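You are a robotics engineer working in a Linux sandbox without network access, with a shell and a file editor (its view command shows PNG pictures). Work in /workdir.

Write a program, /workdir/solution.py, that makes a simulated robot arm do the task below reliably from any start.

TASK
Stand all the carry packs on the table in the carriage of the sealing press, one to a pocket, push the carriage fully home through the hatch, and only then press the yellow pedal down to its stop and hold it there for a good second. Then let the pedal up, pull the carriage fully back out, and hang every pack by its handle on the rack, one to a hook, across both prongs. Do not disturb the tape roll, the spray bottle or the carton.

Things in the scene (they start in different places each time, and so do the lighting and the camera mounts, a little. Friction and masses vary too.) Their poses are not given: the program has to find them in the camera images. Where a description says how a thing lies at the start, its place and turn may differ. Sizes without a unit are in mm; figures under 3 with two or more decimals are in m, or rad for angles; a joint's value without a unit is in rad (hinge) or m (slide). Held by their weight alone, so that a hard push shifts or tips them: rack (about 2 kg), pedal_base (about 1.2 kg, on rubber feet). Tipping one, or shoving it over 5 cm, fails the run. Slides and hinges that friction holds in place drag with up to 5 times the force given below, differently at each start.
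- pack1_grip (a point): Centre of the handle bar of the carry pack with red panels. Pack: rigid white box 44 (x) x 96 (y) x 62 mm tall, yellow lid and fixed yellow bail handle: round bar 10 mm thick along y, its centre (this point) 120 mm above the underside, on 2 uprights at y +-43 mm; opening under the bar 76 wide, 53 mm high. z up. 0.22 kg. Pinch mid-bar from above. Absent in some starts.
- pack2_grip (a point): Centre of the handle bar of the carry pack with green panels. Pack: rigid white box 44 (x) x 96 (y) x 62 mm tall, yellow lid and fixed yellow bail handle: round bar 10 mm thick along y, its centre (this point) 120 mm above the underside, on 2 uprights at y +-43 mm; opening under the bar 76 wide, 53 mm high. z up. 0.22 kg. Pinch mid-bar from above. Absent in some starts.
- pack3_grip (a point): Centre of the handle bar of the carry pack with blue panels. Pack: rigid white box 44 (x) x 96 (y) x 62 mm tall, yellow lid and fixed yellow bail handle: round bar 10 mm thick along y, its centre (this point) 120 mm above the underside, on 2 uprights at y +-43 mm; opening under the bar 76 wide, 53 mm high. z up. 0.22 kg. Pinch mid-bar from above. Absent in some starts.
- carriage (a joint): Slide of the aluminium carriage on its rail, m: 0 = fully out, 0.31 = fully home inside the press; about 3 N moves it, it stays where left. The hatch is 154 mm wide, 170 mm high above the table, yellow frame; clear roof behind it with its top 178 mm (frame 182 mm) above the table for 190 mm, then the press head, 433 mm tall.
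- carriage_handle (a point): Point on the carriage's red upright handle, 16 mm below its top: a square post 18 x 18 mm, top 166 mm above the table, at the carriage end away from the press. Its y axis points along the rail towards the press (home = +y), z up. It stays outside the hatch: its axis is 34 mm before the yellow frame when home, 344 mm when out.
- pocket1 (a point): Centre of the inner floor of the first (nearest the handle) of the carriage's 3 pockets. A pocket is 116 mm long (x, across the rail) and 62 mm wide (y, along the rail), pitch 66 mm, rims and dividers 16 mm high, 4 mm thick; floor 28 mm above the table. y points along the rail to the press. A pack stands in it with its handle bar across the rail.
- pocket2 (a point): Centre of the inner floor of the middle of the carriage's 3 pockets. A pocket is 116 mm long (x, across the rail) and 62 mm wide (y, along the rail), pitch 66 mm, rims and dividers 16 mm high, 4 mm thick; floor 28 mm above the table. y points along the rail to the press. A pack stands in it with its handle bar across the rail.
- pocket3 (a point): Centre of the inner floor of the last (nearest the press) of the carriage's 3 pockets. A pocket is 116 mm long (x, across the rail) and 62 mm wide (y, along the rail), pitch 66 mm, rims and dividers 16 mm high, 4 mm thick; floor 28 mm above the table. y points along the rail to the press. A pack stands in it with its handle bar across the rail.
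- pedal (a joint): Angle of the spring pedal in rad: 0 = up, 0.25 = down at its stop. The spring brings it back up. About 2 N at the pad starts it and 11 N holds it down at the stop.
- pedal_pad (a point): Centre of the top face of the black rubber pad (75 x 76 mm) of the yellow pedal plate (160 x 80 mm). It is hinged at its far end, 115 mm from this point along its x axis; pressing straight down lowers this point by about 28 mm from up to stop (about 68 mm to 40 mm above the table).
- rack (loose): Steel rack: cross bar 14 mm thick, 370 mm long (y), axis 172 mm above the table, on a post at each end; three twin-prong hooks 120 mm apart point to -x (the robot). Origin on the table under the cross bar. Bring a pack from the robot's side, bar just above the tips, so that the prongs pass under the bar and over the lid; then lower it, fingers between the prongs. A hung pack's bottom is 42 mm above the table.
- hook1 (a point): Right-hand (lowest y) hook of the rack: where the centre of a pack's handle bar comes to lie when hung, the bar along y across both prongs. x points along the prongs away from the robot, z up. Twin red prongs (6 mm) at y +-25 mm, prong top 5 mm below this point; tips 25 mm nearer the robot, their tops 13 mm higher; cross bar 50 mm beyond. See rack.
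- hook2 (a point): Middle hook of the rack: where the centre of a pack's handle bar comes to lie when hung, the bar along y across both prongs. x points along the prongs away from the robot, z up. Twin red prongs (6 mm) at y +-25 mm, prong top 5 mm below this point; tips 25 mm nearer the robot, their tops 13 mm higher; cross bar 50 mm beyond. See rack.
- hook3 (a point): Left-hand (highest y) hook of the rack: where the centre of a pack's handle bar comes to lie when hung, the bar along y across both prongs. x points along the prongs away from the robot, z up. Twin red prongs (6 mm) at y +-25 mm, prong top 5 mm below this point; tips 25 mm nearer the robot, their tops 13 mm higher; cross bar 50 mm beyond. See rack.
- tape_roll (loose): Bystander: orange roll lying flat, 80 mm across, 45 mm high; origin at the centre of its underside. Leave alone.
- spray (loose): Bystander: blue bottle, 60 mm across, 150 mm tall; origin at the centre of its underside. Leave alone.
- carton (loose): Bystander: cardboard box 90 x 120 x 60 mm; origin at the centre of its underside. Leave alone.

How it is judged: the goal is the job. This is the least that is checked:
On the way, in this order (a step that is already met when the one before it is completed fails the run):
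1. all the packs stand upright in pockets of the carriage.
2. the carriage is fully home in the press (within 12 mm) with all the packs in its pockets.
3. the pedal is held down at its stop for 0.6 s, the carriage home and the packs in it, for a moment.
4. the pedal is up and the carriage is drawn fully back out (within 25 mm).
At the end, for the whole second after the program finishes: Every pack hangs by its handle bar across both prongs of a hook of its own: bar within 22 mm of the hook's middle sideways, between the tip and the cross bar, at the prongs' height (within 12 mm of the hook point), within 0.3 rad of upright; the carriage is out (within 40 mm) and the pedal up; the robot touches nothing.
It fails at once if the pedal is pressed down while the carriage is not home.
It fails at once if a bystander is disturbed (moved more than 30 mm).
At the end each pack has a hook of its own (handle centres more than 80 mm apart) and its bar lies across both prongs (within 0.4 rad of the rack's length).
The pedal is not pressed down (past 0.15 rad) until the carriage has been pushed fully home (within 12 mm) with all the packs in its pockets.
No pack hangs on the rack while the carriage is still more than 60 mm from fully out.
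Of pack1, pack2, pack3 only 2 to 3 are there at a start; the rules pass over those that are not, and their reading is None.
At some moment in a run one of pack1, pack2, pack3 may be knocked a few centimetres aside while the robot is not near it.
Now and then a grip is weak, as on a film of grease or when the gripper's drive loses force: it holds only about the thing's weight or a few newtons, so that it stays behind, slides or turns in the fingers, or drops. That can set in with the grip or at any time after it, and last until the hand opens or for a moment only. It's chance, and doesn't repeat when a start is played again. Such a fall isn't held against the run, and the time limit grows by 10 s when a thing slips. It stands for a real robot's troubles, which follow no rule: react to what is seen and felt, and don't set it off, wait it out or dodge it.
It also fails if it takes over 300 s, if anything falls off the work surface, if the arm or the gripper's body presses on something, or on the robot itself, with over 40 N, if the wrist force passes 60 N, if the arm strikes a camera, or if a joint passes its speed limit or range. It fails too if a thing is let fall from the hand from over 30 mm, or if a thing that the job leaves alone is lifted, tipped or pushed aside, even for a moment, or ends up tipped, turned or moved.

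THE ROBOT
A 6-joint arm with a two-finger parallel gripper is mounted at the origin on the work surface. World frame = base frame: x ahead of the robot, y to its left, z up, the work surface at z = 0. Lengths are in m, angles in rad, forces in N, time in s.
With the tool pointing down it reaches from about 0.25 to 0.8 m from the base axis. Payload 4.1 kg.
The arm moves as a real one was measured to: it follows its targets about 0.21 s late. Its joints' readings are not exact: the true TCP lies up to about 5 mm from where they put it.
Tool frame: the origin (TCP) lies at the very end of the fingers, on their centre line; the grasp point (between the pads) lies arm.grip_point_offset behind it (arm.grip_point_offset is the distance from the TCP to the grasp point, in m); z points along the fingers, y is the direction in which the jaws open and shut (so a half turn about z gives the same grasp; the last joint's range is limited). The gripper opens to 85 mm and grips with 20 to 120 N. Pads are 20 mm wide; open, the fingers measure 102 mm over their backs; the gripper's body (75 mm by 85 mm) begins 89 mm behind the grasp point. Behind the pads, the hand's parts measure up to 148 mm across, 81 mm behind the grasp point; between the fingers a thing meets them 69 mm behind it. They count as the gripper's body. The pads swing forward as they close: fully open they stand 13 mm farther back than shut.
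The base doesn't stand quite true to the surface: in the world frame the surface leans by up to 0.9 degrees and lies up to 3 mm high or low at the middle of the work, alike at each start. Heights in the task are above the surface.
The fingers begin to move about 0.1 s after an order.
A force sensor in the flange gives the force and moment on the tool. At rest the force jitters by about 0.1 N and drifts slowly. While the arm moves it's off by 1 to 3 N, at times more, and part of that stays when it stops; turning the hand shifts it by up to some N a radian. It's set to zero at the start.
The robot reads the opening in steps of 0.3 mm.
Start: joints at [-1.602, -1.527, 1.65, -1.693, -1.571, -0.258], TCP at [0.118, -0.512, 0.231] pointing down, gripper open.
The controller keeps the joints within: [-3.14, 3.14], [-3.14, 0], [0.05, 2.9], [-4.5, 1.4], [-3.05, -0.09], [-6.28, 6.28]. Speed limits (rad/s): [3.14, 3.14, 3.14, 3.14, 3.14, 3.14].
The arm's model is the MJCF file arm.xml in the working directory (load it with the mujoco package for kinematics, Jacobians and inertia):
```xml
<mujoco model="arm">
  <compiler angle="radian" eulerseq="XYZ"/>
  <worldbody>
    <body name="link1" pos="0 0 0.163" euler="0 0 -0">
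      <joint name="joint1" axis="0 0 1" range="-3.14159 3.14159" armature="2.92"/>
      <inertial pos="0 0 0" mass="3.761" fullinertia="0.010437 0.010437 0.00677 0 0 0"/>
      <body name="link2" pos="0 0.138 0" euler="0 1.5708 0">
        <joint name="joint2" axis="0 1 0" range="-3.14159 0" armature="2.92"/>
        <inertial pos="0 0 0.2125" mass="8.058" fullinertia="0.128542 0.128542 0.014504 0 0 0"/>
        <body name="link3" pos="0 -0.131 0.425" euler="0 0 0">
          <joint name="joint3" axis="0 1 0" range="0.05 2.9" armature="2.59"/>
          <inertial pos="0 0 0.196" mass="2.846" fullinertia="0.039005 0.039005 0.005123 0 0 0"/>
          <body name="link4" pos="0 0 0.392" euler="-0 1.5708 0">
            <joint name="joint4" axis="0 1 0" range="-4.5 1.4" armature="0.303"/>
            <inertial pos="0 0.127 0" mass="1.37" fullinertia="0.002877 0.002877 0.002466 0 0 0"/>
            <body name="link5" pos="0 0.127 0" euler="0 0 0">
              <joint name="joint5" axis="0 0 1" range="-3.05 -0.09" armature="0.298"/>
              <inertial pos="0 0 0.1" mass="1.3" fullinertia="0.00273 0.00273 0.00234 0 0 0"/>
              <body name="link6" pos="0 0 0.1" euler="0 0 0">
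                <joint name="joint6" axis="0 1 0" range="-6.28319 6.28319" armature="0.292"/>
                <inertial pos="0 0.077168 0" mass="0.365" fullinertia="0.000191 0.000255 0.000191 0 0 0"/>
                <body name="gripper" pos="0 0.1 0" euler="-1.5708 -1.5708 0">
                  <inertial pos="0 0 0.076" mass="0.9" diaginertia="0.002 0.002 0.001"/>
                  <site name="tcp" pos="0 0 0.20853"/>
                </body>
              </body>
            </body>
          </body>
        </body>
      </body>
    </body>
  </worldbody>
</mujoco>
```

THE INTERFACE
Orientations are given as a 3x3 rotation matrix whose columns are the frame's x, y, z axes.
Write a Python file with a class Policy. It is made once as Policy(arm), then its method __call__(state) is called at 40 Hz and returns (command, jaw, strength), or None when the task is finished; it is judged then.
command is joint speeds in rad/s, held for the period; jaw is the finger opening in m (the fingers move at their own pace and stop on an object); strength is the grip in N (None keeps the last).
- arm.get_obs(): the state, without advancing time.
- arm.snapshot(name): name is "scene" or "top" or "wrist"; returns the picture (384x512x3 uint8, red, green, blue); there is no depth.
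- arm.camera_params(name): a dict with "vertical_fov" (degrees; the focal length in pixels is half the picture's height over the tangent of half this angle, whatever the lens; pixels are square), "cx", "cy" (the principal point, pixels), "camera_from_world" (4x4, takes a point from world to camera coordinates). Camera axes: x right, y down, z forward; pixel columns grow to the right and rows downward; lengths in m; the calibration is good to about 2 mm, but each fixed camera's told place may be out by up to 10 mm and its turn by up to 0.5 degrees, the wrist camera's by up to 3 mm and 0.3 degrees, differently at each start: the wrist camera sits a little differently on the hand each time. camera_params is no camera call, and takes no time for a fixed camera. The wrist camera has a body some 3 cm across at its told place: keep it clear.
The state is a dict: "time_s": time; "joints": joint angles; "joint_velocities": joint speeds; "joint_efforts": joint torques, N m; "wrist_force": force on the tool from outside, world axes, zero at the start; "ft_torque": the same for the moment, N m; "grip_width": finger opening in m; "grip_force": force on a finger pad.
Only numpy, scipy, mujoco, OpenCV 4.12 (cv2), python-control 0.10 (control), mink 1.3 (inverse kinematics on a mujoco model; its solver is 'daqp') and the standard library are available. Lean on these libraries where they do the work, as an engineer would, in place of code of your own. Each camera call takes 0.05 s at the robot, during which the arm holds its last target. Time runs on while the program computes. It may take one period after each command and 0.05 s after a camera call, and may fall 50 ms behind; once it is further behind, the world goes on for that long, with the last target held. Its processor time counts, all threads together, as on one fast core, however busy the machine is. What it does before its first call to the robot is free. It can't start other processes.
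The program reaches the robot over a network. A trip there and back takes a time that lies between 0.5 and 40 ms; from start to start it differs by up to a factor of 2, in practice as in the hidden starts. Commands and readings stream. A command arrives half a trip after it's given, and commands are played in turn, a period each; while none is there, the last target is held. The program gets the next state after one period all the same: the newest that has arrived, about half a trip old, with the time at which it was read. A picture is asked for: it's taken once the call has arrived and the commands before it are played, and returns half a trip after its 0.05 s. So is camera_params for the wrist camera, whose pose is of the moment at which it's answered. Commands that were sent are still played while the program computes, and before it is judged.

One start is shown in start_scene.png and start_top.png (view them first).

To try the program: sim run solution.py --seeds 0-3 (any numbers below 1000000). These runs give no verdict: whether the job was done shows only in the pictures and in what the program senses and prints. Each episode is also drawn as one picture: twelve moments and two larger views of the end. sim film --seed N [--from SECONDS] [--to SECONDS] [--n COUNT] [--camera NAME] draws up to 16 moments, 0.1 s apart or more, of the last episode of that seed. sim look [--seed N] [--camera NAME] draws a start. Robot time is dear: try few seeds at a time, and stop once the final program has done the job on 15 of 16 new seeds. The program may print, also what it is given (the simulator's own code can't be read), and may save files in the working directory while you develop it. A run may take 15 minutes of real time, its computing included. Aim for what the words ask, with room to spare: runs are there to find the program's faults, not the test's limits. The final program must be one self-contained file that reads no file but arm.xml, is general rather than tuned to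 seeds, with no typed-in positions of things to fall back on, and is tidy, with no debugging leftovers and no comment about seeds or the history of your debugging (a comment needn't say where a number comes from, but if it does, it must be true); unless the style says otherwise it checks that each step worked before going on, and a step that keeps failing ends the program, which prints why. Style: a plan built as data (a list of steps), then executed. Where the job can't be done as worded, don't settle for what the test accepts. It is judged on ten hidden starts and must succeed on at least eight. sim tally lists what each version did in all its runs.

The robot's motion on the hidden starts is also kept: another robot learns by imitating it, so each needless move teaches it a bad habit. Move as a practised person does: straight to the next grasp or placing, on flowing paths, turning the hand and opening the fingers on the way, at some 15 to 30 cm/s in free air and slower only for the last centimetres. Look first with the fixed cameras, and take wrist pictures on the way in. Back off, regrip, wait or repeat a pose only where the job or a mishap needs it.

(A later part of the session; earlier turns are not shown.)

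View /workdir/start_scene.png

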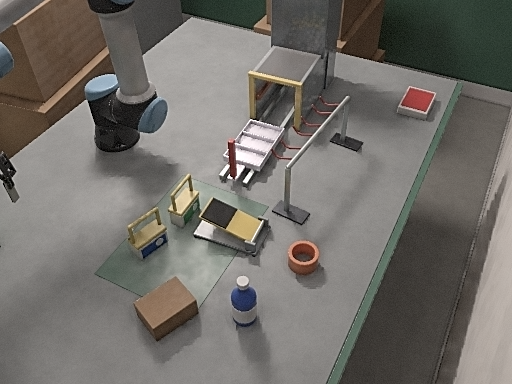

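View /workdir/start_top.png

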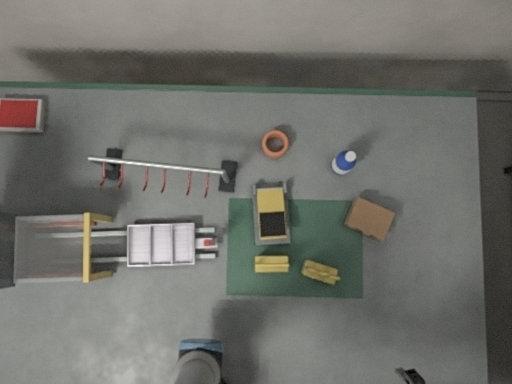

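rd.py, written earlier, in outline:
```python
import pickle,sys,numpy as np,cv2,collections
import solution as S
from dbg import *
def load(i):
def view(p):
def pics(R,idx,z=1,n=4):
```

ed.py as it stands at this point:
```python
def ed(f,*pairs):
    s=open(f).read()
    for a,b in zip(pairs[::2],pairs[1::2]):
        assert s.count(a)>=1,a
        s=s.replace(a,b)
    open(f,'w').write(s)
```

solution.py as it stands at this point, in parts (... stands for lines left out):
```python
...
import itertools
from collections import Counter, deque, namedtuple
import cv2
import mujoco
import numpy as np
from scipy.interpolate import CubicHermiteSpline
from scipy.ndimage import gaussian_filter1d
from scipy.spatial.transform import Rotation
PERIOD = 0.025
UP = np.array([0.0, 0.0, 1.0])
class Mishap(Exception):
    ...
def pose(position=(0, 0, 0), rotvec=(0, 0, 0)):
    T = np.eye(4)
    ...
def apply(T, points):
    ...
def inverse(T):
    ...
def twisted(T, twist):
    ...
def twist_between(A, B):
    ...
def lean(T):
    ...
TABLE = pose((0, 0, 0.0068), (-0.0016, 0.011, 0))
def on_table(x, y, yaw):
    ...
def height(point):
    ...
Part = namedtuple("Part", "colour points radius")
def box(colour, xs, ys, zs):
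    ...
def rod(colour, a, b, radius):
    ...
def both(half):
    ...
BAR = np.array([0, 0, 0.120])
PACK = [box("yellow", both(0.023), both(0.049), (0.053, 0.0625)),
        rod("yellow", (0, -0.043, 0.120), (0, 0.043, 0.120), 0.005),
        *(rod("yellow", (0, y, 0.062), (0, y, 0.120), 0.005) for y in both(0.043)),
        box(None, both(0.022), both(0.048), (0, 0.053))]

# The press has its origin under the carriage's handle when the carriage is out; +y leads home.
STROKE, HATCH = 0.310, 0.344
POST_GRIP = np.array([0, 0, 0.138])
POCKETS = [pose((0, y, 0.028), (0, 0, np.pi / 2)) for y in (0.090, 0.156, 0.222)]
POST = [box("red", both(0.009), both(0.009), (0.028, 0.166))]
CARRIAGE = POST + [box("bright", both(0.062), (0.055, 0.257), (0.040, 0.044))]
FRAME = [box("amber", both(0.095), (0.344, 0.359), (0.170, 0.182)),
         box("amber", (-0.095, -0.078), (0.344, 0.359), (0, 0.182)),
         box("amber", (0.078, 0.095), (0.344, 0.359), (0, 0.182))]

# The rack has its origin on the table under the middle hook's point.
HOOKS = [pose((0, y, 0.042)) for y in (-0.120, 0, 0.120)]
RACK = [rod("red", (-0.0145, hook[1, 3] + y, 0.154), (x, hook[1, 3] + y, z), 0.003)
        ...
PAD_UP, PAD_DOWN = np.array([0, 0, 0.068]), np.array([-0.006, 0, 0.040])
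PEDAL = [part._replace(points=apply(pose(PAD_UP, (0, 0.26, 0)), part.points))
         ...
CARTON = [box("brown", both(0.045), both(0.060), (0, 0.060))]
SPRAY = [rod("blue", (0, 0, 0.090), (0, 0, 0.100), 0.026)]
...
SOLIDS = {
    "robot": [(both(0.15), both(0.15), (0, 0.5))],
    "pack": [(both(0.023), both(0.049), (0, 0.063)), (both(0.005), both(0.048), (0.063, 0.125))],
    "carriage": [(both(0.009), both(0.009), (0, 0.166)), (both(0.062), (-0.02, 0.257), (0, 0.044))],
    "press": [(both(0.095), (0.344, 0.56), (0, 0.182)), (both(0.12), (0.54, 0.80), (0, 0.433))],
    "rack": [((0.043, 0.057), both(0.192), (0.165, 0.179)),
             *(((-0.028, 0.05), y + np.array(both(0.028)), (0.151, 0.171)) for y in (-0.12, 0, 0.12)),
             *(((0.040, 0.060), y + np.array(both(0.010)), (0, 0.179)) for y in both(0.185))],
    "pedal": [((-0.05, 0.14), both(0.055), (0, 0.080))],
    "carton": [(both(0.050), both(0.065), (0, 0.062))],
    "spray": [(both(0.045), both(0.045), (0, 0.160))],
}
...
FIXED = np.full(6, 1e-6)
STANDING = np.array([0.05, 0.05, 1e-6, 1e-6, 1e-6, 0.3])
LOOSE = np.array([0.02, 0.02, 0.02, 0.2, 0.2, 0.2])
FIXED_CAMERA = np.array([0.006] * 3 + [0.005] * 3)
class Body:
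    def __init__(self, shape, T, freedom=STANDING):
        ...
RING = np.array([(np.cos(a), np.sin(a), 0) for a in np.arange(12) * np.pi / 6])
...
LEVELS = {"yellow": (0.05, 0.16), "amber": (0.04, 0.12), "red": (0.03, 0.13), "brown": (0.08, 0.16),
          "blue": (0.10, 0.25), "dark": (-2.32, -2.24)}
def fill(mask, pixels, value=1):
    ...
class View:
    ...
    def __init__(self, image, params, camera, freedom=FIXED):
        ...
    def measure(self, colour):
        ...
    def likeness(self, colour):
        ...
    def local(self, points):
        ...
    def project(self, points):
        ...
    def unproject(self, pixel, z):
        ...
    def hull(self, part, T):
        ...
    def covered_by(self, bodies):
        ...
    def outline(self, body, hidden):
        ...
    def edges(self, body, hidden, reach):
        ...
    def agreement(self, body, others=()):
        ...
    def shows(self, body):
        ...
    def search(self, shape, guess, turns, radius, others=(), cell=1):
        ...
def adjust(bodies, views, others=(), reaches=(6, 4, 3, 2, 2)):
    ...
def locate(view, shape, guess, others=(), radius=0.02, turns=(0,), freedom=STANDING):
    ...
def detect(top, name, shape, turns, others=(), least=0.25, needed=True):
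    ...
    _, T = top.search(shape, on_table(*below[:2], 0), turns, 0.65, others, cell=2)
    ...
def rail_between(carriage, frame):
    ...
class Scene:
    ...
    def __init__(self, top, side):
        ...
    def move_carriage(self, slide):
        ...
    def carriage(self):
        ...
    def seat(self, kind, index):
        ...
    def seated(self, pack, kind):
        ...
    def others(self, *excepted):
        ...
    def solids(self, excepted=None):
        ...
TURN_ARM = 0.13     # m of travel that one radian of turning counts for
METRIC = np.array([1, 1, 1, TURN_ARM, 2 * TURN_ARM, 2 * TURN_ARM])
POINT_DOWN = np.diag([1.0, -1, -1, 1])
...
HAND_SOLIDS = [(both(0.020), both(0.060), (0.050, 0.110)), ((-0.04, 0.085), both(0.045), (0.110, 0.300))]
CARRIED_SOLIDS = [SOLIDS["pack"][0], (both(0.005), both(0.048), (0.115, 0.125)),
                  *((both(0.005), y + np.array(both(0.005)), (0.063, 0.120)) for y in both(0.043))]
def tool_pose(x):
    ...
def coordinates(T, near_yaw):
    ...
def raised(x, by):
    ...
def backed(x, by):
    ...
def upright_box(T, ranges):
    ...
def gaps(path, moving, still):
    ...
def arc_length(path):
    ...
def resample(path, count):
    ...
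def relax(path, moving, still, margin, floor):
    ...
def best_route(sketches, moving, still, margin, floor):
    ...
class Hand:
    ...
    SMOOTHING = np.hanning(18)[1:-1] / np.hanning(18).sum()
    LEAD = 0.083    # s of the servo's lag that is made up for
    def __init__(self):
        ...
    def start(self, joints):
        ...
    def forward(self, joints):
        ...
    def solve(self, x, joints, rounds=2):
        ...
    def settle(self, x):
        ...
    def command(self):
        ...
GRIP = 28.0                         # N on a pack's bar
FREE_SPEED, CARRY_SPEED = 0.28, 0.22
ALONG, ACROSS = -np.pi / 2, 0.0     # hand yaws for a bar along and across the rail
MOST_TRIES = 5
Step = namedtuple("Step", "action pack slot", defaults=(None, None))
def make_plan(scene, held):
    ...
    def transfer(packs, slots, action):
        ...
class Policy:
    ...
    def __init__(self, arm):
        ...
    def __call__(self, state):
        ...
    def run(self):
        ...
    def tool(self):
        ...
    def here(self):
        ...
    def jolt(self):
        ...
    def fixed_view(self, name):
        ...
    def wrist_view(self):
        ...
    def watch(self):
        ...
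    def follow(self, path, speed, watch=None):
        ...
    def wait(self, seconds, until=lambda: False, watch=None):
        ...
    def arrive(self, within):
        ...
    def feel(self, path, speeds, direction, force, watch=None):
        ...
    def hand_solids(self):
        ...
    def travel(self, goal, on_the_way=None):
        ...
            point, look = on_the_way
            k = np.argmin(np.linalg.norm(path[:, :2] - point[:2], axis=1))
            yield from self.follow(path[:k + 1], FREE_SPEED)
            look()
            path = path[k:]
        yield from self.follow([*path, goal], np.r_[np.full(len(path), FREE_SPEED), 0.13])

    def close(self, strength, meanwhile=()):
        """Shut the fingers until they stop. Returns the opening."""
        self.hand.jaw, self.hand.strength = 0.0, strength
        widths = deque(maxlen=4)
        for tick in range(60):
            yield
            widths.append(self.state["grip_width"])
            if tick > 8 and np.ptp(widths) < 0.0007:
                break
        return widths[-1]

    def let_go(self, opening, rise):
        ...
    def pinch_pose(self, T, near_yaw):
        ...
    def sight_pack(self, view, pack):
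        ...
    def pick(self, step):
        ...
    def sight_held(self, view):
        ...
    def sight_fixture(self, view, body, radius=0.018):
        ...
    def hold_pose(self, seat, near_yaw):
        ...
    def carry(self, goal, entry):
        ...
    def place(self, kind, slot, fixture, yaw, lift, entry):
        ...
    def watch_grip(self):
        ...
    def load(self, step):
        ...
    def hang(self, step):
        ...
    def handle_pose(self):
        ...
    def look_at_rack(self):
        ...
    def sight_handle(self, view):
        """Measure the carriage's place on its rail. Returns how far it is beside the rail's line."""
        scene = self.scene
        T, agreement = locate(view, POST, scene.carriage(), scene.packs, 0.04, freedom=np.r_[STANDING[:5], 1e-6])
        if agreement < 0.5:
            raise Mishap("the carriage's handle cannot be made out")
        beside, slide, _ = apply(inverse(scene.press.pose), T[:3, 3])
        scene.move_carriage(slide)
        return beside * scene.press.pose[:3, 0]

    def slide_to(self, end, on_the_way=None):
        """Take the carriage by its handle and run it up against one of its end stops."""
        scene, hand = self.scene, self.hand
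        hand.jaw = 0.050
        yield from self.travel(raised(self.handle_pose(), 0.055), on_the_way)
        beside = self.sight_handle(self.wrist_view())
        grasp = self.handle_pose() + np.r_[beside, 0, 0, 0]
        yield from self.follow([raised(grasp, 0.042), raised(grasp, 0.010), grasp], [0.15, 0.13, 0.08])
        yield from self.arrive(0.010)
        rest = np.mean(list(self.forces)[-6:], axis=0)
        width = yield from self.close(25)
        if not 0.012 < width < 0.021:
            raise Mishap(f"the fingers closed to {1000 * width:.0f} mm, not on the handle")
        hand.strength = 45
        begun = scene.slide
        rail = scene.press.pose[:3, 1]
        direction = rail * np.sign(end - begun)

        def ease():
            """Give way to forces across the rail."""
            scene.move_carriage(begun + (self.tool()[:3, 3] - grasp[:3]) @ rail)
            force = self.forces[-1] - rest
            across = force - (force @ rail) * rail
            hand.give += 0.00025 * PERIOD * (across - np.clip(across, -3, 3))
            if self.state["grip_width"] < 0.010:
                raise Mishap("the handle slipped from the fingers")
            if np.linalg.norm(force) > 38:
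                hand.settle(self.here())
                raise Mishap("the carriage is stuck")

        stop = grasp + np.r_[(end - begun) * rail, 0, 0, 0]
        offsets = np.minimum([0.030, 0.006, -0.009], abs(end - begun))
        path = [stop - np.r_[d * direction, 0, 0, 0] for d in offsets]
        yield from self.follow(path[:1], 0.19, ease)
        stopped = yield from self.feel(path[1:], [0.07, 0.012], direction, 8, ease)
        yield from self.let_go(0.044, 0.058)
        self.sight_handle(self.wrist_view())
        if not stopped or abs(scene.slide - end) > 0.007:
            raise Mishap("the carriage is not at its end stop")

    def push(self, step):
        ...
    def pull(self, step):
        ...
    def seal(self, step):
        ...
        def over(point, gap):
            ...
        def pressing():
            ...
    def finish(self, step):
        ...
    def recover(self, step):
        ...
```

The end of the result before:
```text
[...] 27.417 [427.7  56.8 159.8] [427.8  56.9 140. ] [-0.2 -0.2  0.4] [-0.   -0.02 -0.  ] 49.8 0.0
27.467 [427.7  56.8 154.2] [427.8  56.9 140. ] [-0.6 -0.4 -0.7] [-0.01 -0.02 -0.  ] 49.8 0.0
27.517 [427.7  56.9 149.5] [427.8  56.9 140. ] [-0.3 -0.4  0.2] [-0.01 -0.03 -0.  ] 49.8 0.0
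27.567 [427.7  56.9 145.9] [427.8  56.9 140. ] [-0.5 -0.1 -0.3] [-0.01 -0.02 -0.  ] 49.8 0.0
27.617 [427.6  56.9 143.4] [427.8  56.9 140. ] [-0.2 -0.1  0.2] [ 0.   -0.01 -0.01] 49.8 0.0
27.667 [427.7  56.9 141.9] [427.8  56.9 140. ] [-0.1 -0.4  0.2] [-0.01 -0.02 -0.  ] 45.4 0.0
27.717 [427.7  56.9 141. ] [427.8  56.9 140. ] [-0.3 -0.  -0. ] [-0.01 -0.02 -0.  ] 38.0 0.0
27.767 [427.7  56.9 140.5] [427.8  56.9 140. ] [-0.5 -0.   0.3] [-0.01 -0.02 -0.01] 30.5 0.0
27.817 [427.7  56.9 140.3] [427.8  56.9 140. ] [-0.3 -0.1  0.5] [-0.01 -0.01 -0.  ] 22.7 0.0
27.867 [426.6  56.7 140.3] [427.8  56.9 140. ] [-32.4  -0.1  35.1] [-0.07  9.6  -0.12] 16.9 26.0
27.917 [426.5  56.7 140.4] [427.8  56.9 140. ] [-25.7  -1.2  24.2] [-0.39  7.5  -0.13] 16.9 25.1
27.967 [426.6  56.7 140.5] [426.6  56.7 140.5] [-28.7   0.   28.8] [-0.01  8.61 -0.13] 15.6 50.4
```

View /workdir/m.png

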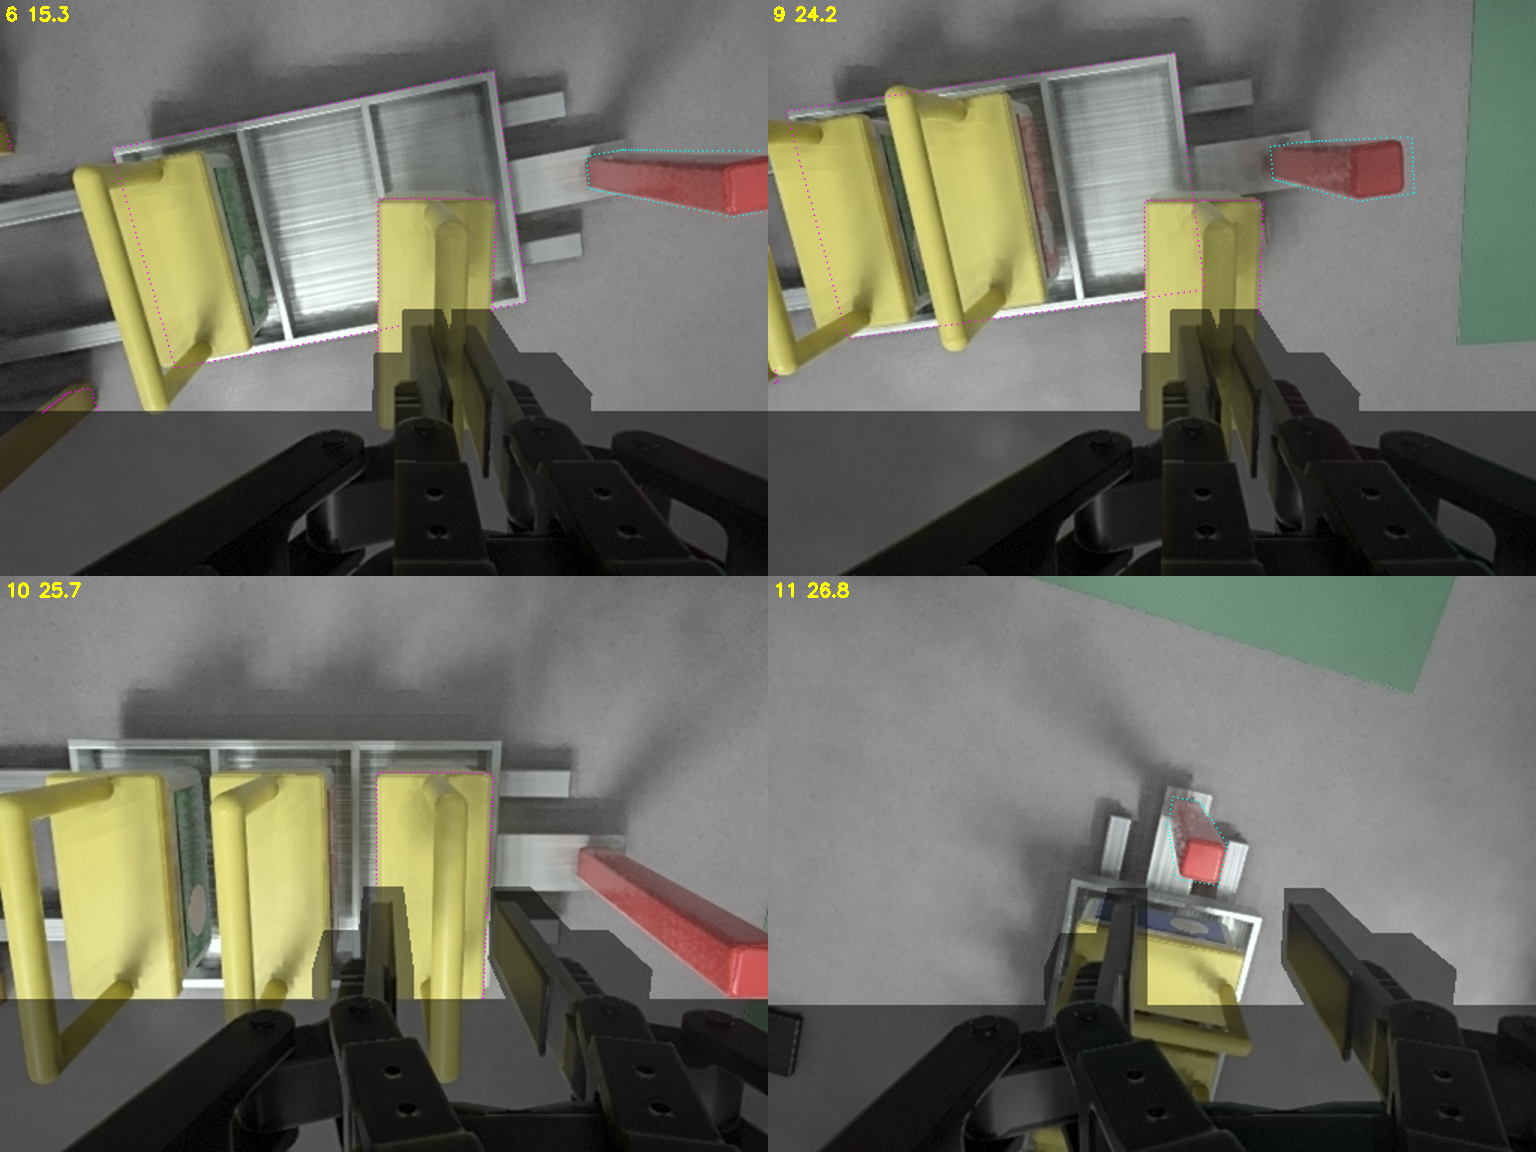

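```bash
cd /workdir; cat > t3.py <<'E'
from rd import *
R=load(sys.argv[1])
for l in R['loc']:
  if l[1] in('post',):
    v=view(R['pic'][l[0]]);ims=[]
    for hw in(.009,.0085,.008):
      sh=[S.box('red',S.both(hw),S.both(hw),(-.138,0))]
      T,ag=S.locate(v,sh,l[3]@S.pose((0,0,.166)),(),.04,freedom=np.array([.05,.05,.004,.03,.03,.05]))
      print(l[0],hw,ag,S.twist_between(l[3]@S.pose((0,0,.166)),T)*1e3);ims.append(draw(v,[S.Body(sh,T)],4)[400:1000,900:1400])
cv2.imwrite('m.png',grid(ims,3))
for l in R['loc']:
  if l[1] in('press','pack','rack'):
    v=view(R['pic'][l[0]]);sh=[S.Part(*p) for p in l[2]]
    b=S.Body(sh,l[4],np.array([.01,.01,.01,.02,.02,.01]));S.adjust([b],[v]);print(l[0],l[1],round(v.agreement(b),2),(S.twist_between(l[4],b.pose)*1e3).round(1))
E
python t3.py 18187
```

View /workdir/m.png

```text
11 0.009 0.6415094339622641 [ 2.4644  0.7733 -0.9813 -3.0556 29.4639  2.7246]
11 0.0085 0.6346153846153846 [ 1.9731  1.0593 -0.8628 -5.9869 21.6639 -1.6891]
11 0.008 0.6923076923076923 [ 1.4462  1.7398 -0.809  -9.0916 11.2057  2.0578]
2 pack 0.99 [ 0.3 -0.2  2.4  3.1 -0.9 -1.4]
3 press 0.88 [-0.   0.6 -0.2 -2.9 -0.7 -0.6]
4 pack 0.99 [-0.4 -0.3 -4.1  3.8  2.8  4.2]
5 pack 0.99 [ 0.3 -0.9  4.5 -6.1 -2.5 -2. ]
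5 pack 0.99 [ 0.1  0.1  4.3 -0.3  0.2 -3.2]
6 press 0.65 [-1.1 -0.  -0.3  0.3 11.  -3.4]
7 pack 0.99 [-0.1 -0.2 -1.7 -0.4  0.2  0.9]
8 pack 1.0 [-0.   0.1 -0.7 -1.2 -1.3 -0.7]
9 press 0.55 [-0.7  0.   0.1  2.  10.6 -2.3]
10 pack 0.99 [ 0.  -0.1 -0.8 -0.4 -1.2  0.7]
```

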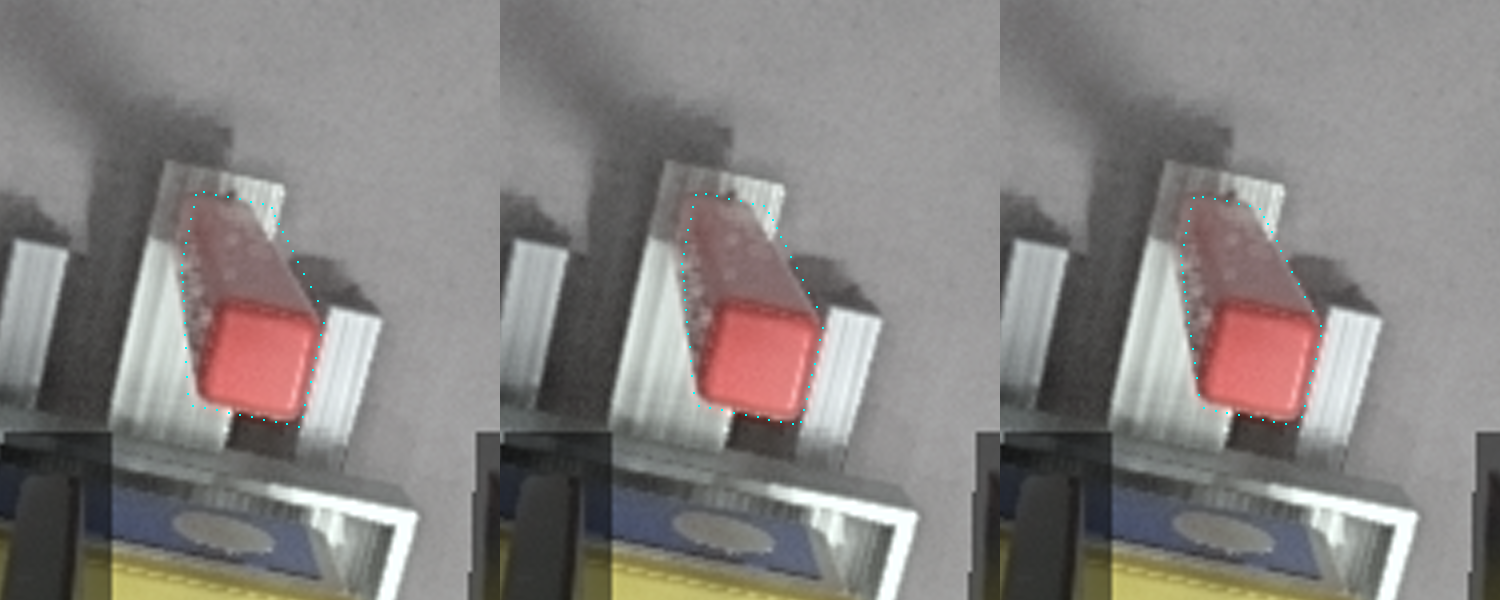

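```bash
cd /workdir; python - <<'E'
from ed import ed
ed('part1.py','POST = [box("red", both(0.009), both(0.009), (0.028, 0.166))]','POST = [box("red", both(0.0055), both(0.0055), (0.033, 0.163))._replace(radius=0.003)]')
ed('part2.py','''        width = yield from self.close(25)
        if not 0.012 < width < 0.021:
            raise Mishap(f"the fingers closed to {1000 * width:.0f} mm, not on the handle")
        hand.strength = 45
        begun''','''        begun''','''        def ease():
            """Give way to forces across the rail."""
            scene.move_carriage(begun + (self.tool()[:3, 3] - grasp[:3]) @ rail)
            force = self.forces[-1] - rest
            across = force - (force @ rail) * rail
            hand.give += 0.00025 * PERIOD * (across - np.clip(across, -3, 3))
            if self.state["grip_width"] < 0.010:
                raise Mishap("the handle slipped from the fingers")
            if np.linalg.norm(force) > 38:
                hand.settle(self.here())
                raise Mishap("the carriage is stuck")
''','''        def give_way():
            force = self.forces[-1] - rest
            across = force - (force @ rail) * rail
            hand.give += 0.00018 * PERIOD * (across - np.clip(across, -3, 3))
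            return force

        def ease():
            scene.move_carriage(begun + (self.tool()[:3, 3] - grasp[:3]) @ rail)
            if self.state["grip_width"] < 0.010:
                raise Mishap("the handle slipped from the fingers")
            if -give_way() @ direction > 32:
                hand.settle(self.here())
                raise Mishap("the carriage is stuck")

        width = yield from self.close(20, give_way)
        if not 0.012 < width < 0.021:
            raise Mishap(f"the fingers closed to {1000 * width:.0f} mm, not on the handle")
        yield from self.wait(0.5, lambda: np.linalg.norm(self.forces[-1] - rest) < 15, give_way)
        hand.strength = 40
''','def close(self, strength, meanwhile=()):','def close(self, strength, watch=lambda: None):','''            widths.append(self.state["grip_width"])
''','''            watch()
            widths.append(self.state["grip_width"])
''',"freedom=np.r_[STANDING[:5], 1e-6])","freedom=np.r_[STANDING[:5], 1e-6])","if agreement < 0.5:\n            raise Mishap(\"the carriage's","if agreement < 0.35:\n            raise Mishap(\"the carriage's")
E
cat part1.py part2.py > solution.py; sim run dev.py --seeds 1 | tee out; python rd.py $(grep -oP 'id \K\d+' out) | tail -n +20
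```

```text
seed 1: ran (38.43 s, 0.21 s of it while the program computed)
  peaks (forces smoothed over 0.04 s; joint_speed as a share of its limit): {'wrist_N': 29.67, 'joint_speed': 0.54}
  printed:
    id 19276
    37.1 s: pull failed: the hand met something.
    Stopped: no recovery yet.
seed 1 drawn, picture: /workdir/pics/film_58_1.png
1 run
16.7 pick 2 None
   route len=0.69 room=23 ends=24,61 zmax=0.195
   pic8 pack ag=0.99 d=[ 0.4 -0.3 -0.   0.  -0.  -4.6]
20.7 load 2 0
   route len=0.67 room=13 ends=92,13 zmax=0.173
   pic9 held d=[-2.1 -1.3  0.  -0.   0.  -2.3] mount [0. 0. 0.]
   pic9 press ag=0.86 d=[ 0.2  0.3 -0.  -0.   0.   0.2]
   25.04 feel True to-end=[-0.2 -0.   7.9]
   pic10 pack ag=0.99 d=[  0.7   0.7  -0.    0.    0.  -10.4]
25.6 push  None
   route len=0.23 room=24 ends=24,54 zmax=0.222
   pic11 post ag=0.84 d=[ 1.7  0.6 -0.  -0.   0.  -0. ]
   30.34 feel True to-end=[ -1.4 -11.   -0.3]
   pic12 post ag=0.66 d=[ 0.8  0.6 -0.   0.   0.   0. ]
30.9 seal  None
   route len=0.60 room=25 ends=25,41 zmax=0.197
   pic13 rack ag=0.00 d=[0. 0. 0. 0. 0. 0.]
   pic14 pedal ag=0.94 d=[  5.6  -7.7  -0.   -0.    0.  -17.4]
37.0 pull  None
   route len=0.62 room=22 ends=22,45 zmax=0.230
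37.1 s: pull failed: the hand met something.
37.1 recover  None
Stopped: no recovery yet.
```

```bash
cd /workdir; python rd.py 19276 24.6 25.2 2;echo; python rd.py 19276 27.6 30.6 3; echo; python rd.py 19276 33.6 37.3 3; python rd.py 19276 p [11,12,13,14]
```

View /workdir/m.png

```text
24.617 [418.8 144.8 157.9] [421.3 145.5 134.7] [ 1.5  4.9 -2.5] [ 0.07 -0.15  0.08] 7.1 33.1
24.667 [420.  145.2 155.3] [421.3 145.5 132.7] [ 1.3  5.1 -2.1] [ 0.04 -0.09  0.08] 7.1 33.1
24.717 [420.5 145.3 152.3] [421.3 145.5 131.9] [ 1.2  5.1 -2. ] [ 0.03 -0.06  0.09] 7.1 33.1
24.767 [420.9 145.4 148.9] [421.3 145.5 131.1] [ 1.9  4.6 -2.5] [ 0.02 -0.05  0.08] 7.1 33.1
24.817 [421.  145.5 145.3] [421.3 145.5 130.3] [ 1.2  4.8 -2.5] [ 0.03 -0.03  0.08] 7.1 33.1
24.867 [421.  145.5 141.8] [421.3 145.5 129.5] [ 1.2  4.6 -2.3] [ 0.01 -0.04  0.07] 7.1 33.1
24.917 [421.  145.5 138.6] [421.3 145.5 128.7] [ 1.1  5.  -2.8] [ 0.03 -0.03  0.08] 7.1 33.1
24.967 [421.  145.5 136. ] [421.3 145.5 127.9] [ 1.3  4.6 -3.1] [ 0.02 -0.03  0.08] 7.1 33.1
25.017 [421.  145.5 133.9] [421.3 145.5 127.1] [ 1.4  4.4 -2.6] [ 0.02 -0.03  0.08] 7.1 33.1
25.067 [421.4 145.5 132.6] [421.1 145.5 133.1] [-5.2  3.8 21.6] [-0.19  2.05  0.08] 7.1 35.3
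25.117 [421.9 145.5 132.5] [421.1 145.5 133.1] [-6.5  4.  29.5] [-0.18  2.42  0.09] 7.1 36.1
25.167 [421.9 145.6 132.6] [421.1 145.5 133.1] [-0.5  4.7 12.1] [-0.03  0.52  0.08] 8.5 16.2

27.617 [426.4  57.5 140.5] [426.4  57.5 140. ] [-0.2 -0.2  0.3] [-0.01 -0.02 -0.01] 30.5 0.0
27.692 [426.4  57.5 140.2] [426.4  57.5 140. ] [-0.4 -0.   1. ] [ 0.    0.07 -0.01] 19.0 0.3
27.767 [426.1  57.5 140.3] [426.4  57.5 140. ] [-10.2  -0.3  11.6] [-0.1   2.9  -0.06] 16.9 21.7
27.842 [426.1  57.5 140.4] [425.6  71.7 140. ] [-10.4  -0.3  12.8] [-0.1   2.97 -0.06] 15.6 45.8
27.917 [426.   57.5 140.5] [424.7  85.9 140. ] [-8.4 -1.4  9.6] [-0.4   2.4  -0.06] 15.6 45.4
27.992 [426.   57.8 140.5] [423.8 100.1 140. ] [ -5.6 -11.6   5.4] [-3.2   1.63  0.01] 15.6 45.0
28.067 [425.7  60.8 140.5] [423.  114.3 140. ] [ -4.8 -12.3   4.2] [-3.2   1.42  0.03] 15.6 44.9
28.142 [425.3  68.1 140.5] [422.1 128.5 140. ] [ -5.  -12.2   4.1] [-3.27  1.48  0.03] 15.6 44.9
28.217 [424.6  79.1 140.5] [421.2 142.7 139.9] [ -5.9 -11.2   4. ] [-3.15  1.68  0.02] 15.6 44.9
28.292 [423.7  92.1 140.4] [420.4 156.9 139.9] [ -5.8 -11.8   2.8] [-3.05  1.69  0.02] 15.6 44.8
28.367 [422.8 105.9 140.4] [419.5 171.1 139.9] [ -6.2 -11.8   2.3] [-3.03  1.78  0.01] 15.6 44.7
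28.442 [421.9 119.9 140.3] [418.6 185.3 139.9] [ -6.7 -11.3   2.1] [-3.02  1.85 -0.  ] 15.6 44.7
28.517 [421.  134.  140.3] [417.7 199.5 139.9] [ -6.2 -11.2   3. ] [-3.02  1.88  0.01] 15.6 44.7
28.592 [420.  148.2 140.2] [416.9 213.7 139.9] [ -6.9 -11.2   2.3] [-3.02  1.89 -0.  ] 15.6 44.7
28.667 [419.1 162.3 140.2] [416.  227.9 139.9] [ -7.  -11.5   1.5] [-3.02  1.89  0.  ] 15.6 44.6
28.742 [418.1 176.5 140.1] [415.1 242.1 139.9] [ -7.3 -11.1   1.6] [-3.02  1.87  0.01] 15.6 44.6
28.817 [417.2 190.7 140.1] [414.3 256.3 139.8] [ -6.6 -10.7   0.7] [-3.01  1.83 -0.01] 15.6 44.5
28.892 [416.2 204.9 140. ] [413.4 270.5 139.8] [ -6.7 -11.4   1. ] [-3.02  1.81  0.  ] 15.6 44.5
28.967 [415.3 219.1 140. ] [412.5 284.7 139.8] [ -6.9 -11.3   0.1] [-3.02  1.8  -0.  ] 15.6 44.5
29.042 [414.3 233.3 139.9] [411.7 298.9 139.8] [ -6.2 -11.   -0.9] [-3.01  1.77 -0.01] 15.6 44.4
29.117 [413.4 247.5 139.9] [410.8 313.1 139.8] [ -6.3 -10.9  -1.2] [-3.    1.75 -0.  ] 15.6 44.4
29.192 [412.5 261.6 139.8] [409.9 327.3 139.8] [ -7.3 -11.   -1.2] [-3.01  1.76 -0.  ] 15.6 44.3
29.267 [411.5 275.8 139.8] [409.6 332.5 139.8] [ -7.  -11.4  -2.2] [-3.01  1.75  0.  ] 15.6 44.3
29.342 [410.5 290.  139.7] [409.3 337.7 139.8] [ -7.2 -11.3  -2.1] [-2.98  1.81 -0.01] 15.6 44.2
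29.417 [409.6 303.6 139.6] [409.  342.9 139.8] [-6.4 -9.8 -2.6] [-2.82  1.71 -0.02] 15.6 44.2
29.492 [408.8 315.7 139.6] [408.7 348.2 139.8] [-6.2 -9.6 -3. ] [-2.65  1.54 -0.02] 15.6 44.1
29.567 [408.1 325.3 139.5] [408.4 351.6 139.8] [-4.8 -9.4 -3.5] [-2.59  1.37 -0.02] 15.6 44.1
29.642 [407.6 332.6 139.5] [408.4 352.5 139.8] [-4.7 -9.8 -3.6] [-2.66  1.26 -0.02] 15.6 44.1
29.717 [407.2 338.4 139.5] [408.3 353.4 139.8] [-4.9 -9.9 -3.4] [-2.68  1.22 -0.  ] 15.6 44.1
29.792 [406.9 343.5 139.5] [408.3 354.3 139.8] [-5.  -9.5 -3.9] [-2.62  1.17 -0.01] 15.6 44.1
29.867 [406.6 347.3 139.5] [408.2 355.2 139.8] [-4.6 -9.2 -2.3] [-2.57  1.21 -0.02] 15.6 44.1
29.942 [406.5 349.9 139.5] [408.2 356.1 139.8] [-4.5 -9.3 -2.8] [-2.57  1.11 -0.01] 15.6 44.2
30.017 [406.4 351.5 139.5] [408.1 357.  139.8] [-4.3 -9.7 -3.2] [-2.61  1.03 -0.02] 15.6 44.2
30.092 [406.3 352.6 139.5] [408.1 357.9 139.8] [-4.4 -9.7 -3.1] [-2.63  0.99 -0.01] 15.6 44.1
30.167 [406.2 353.6 139.5] [408.  358.8 139.8] [-4.1 -9.7 -3.3] [-2.64  0.96  0.  ] 15.6 44.1
30.242 [406.2 354.5 139.5] [407.9 359.7 139.7] [-3.8 -9.3 -3.5] [-2.64  0.92  0.  ] 15.6 44.1
30.317 [406.1 355.1 139.5] [407.9 360.6 139.7] [ -5.2 -16.5  -0.2] [-4.63  1.23  0.03] 15.6 44.4
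30.392 [406.2 355.3 139.5] [406.2 355.2 139.5] [ -6.4 -24.4   2.8] [-6.91  1.61  0.07] 15.6 44.7
30.467 [406.1 355.1 139.4] [406.2 355.2 139.5] [ -3.  -18.3  -7.2] [-5.03  0.61  0.07] 17.3 18.9
30.542 [406.3 356.3 139.7] [406.3 355.2 148.4] [-0.2 -0.2  0.3] [ 0.03 -0.02 -0.01] 27.8 0.0

33.600 [ 532.  -222.5  130.5] [ 535.1 -228.    95.1] [-0.9 -0.7  0.2] [-0.09 -0.01 -0.01] 0.0 0.0
33.675 [ 532.5 -224.3  124.1] [ 536.7 -230.2   86.6] [-0.2  0.3  1. ] [-0.04 -0.   -0.01] 0.0 0.0
33.750 [ 532.9 -224.9  116.3] [ 538.  -232.1   78.7] [-0.7  0.   0.1] [-0.    0.03 -0.01] 0.0 0.0
33.825 [ 533.5 -225.8  108. ] [ 537.2 -232.1   74.3] [-0.1  0.1  0.4] [ 0.02  0.02 -0.  ] 0.0 0.0
33.900 [ 534.6 -227.3   99.6] [ 536.3 -232.2   69.9] [-0.8 -0.4  0.3] [ 0.01  0.01 -0.  ] 0.0 0.0
33.975 [ 535.8 -229.    91.4] [ 535.5 -232.3   65.5] [-0.1 -1.  -0.3] [-0.01  0.   -0.01] 0.0 0.0
34.050 [ 536.6 -230.5   84.1] [ 534.7 -232.3   61. ] [-0.7 -0.6  0.1] [-0.03 -0.01 -0.  ] 0.0 0.0
34.125 [ 536.8 -231.5   77.9] [ 533.9 -232.4   56.6] [-0.4 -0.8 -0.2] [-0.03 -0.01 -0.01] 0.0 0.0
34.200 [ 536.5 -231.9   72.7] [ 533.1 -232.4   52.2] [-0.9 -0.5  0.1] [-0.03 -0.   -0.01] 0.0 0.0
34.275 [ 535.9 -232.2   68.1] [ 532.3 -232.5   47.8] [-2.1  0.2  4.1] [ 0.16  0.33 -0.01] 0.0 1.6
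34.350 [ 535.1 -232.3   63.7] [ 531.8 -232.5   45.1] [-2.8 -0.   5.4] [ 0.25  0.82 -0.01] 0.0 2.2
34.425 [ 534.2 -232.4   59.3] [ 531.8 -232.5   44.5] [-5.6  0.8  6.7] [ 0.39  1.66 -0.02] 0.0 2.9
34.500 [ 533.3 -232.5   55. ] [ 531.8 -232.5   43.9] [-6.5  1.5  8.3] [ 0.49  2.04 -0.02] 0.0 3.6
34.575 [ 532.5 -232.5   51. ] [ 531.8 -232.5   43.3] [-7.3  1.5  9.5] [ 0.57  2.11 -0.03] 0.0 4.1
34.650 [ 532.  -232.6   48. ] [ 531.8 -232.5   42.7] [-7.   1.6  9.9] [ 0.62  2.06 -0.02] 0.0 4.5
34.725 [ 531.8 -232.6   46.1] [ 531.8 -232.5   42.1] [-7.   1.5  9.6] [ 0.6   2.02 -0.02] 0.0 4.7
34.800 [ 531.6 -232.6   45. ] [ 531.8 -232.5   41.5] [-7.3  1.5 10.2] [ 0.65  2.16 -0.01] 0.0 4.9
34.875 [ 531.6 -232.6   44.2] [ 531.8 -232.5   40.9] [-7.6  1.8 10.4] [ 0.69  2.32 -0.02] 0.0 5.0
34.950 [ 531.5 -232.6   43.5] [ 531.8 -232.5   40.3] [-8.2  1.7 10.8] [ 0.7   2.45 -0.01] 0.0 5.1
35.025 [ 531.5 -232.7   42.9] [ 531.8 -232.5   39.7] [-8.9  1.7 11.1] [ 0.71  2.59 -0.02] 0.0 5.2
35.100 [ 531.4 -232.7   42.2] [ 531.8 -232.5   39.1] [-9.2  2.2 11.5] [ 0.72  2.71 -0.02] 0.0 5.3
35.175 [ 531.4 -232.7   41.6] [ 531.8 -232.5   38.5] [-9.5  2.1 11.6] [ 0.71  2.82 -0.02] 0.0 5.5
35.250 [ 531.4 -232.7   41. ] [ 531.8 -232.5   37.9] [-10.3   2.2  12.2] [ 0.75  2.96 -0.02] 0.0 5.9
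35.325 [ 531.4 -232.7   40.7] [ 531.8 -232.5   39.2] [-13.2   4.3  20.2] [ 1.39  3.93 -0.02] 0.0 9.9
35.400 [ 531.4 -232.7   40.4] [ 531.8 -232.5   39.2] [-15.4   5.6  24.7] [ 1.76  4.55 -0.02] 0.0 12.2
35.475 [ 531.5 -232.7   40.4] [ 531.8 -232.5   39.2] [-15.9   5.8  25.5] [ 1.84  4.71 -0.02] 0.0 12.5
35.550 [ 531.5 -232.7   40.4] [ 531.8 -232.5   39.2] [-16.    5.6  25.1] [ 1.83  4.7  -0.03] 0.0 12.3
35.625 [ 531.5 -232.7   40.5] [ 531.8 -232.5   39.2] [-15.7   5.5  24.6] [ 1.79  4.61 -0.01] 0.0 12.0
35.700 [ 531.5 -232.7   40.5] [ 531.8 -232.5   39.2] [-15.4   5.4  23.9] [ 1.74  4.54 -0.02] 0.0 11.7
35.775 [ 531.4 -232.7   40.5] [ 531.8 -232.5   39.2] [-15.2   5.2  23.2] [ 1.68  4.46 -0.02] 0.0 11.4
35.850 [ 531.4 -232.7   40.5] [ 531.8 -232.5   39.2] [-14.9   5.3  22.7] [ 1.65  4.41 -0.01] 0.0 11.2
35.925 [ 531.4 -232.7   40.6] [ 531.8 -232.5   39.2] [-14.8   5.1  22.5] [ 1.61  4.34 -0.02] 0.0 11.0
36.000 [ 531.4 -232.7   40.6] [ 531.8 -232.5   39.2] [-14.6   4.9  22.1] [ 1.59  4.29 -0.02] 0.0 10.8
36.075 [ 531.4 -232.7   40.6] [ 531.8 -232.5   39.2] [-14.4   4.9  22. ] [ 1.56  4.26 -0.03] 0.0 10.7
36.150 [ 531.4 -232.7   40.6] [ 531.8 -232.5   39.2] [-14.4   4.8  21.5] [ 1.55  4.22 -0.03] 0.0 10.5
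36.225 [ 531.4 -232.7   40.6] [ 531.8 -232.5   39.2] [-14.3   4.7  21.2] [ 1.52  4.2  -0.02] 0.0 10.4
36.300 [ 531.4 -232.7   40.6] [ 531.8 -232.5   39.2] [-14.5   4.8  21.3] [ 1.51  4.18 -0.02] 0.0 10.4
36.375 [ 531.4 -232.7   40.6] [ 531.8 -232.5   39.2] [-14.2   4.7  21.4] [ 1.5   4.15 -0.02] 0.0 10.3
36.450 [ 531.4 -232.7   40.6] [ 531.8 -232.5   39.2] [-14.3   4.6  21.1] [ 1.49  4.14 -0.02] 0.0 10.2
36.525 [ 531.4 -232.7   40.6] [ 531.8 -232.5   39.2] [-14.1   4.6  20.9] [ 1.48  4.13 -0.01] 0.0 10.2
36.600 [ 531.4 -232.7   40.6] [ 533.4 -232.4   47.1] [-14.1   4.4  20.8] [ 1.48  4.12 -0.03] 0.0 10.1
36.675 [ 531.4 -232.7   40.7] [ 534.9 -232.3   54.5] [-13.8   4.4  20.3] [ 1.43  4.07 -0.03] 0.0 9.9
36.750 [ 531.4 -232.6   40.9] [ 536.5 -232.2   61.9] [-12.4   3.   14. ] [ 1.02  3.61 -0.03] 0.0 6.8
36.825 [ 531.6 -232.5   42.3] [ 538.1 -232.1   69.2] [-12.1   1.7  10. ] [ 0.64  3.45 -0.03] 0.0 5.3
36.900 [ 532.4 -232.6   46. ] [ 538.1 -232.1   84.2] [-10.5   0.5   9. ] [ 0.34  2.98 -0.02] 0.0 4.5
36.975 [ 533.9 -232.6   51.8] [ 538.1 -232.1   99.3] [-4.9 -0.   7.4] [ 0.08  1.28 -0.03] 0.0 3.5
37.050 [ 535.4 -232.5   59. ] [ 538.1 -232.1  104.3] [-4.7 -0.5  5. ] [ 0.    1.09 -0.01] 0.0 2.4
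37.125 [ 536.9 -232.3   67.9] [ 536.9 -232.3   67.9] [ 1.7 -0.6  0.2] [-0.02 -0.68 -0.  ] -0.0 0.9
```

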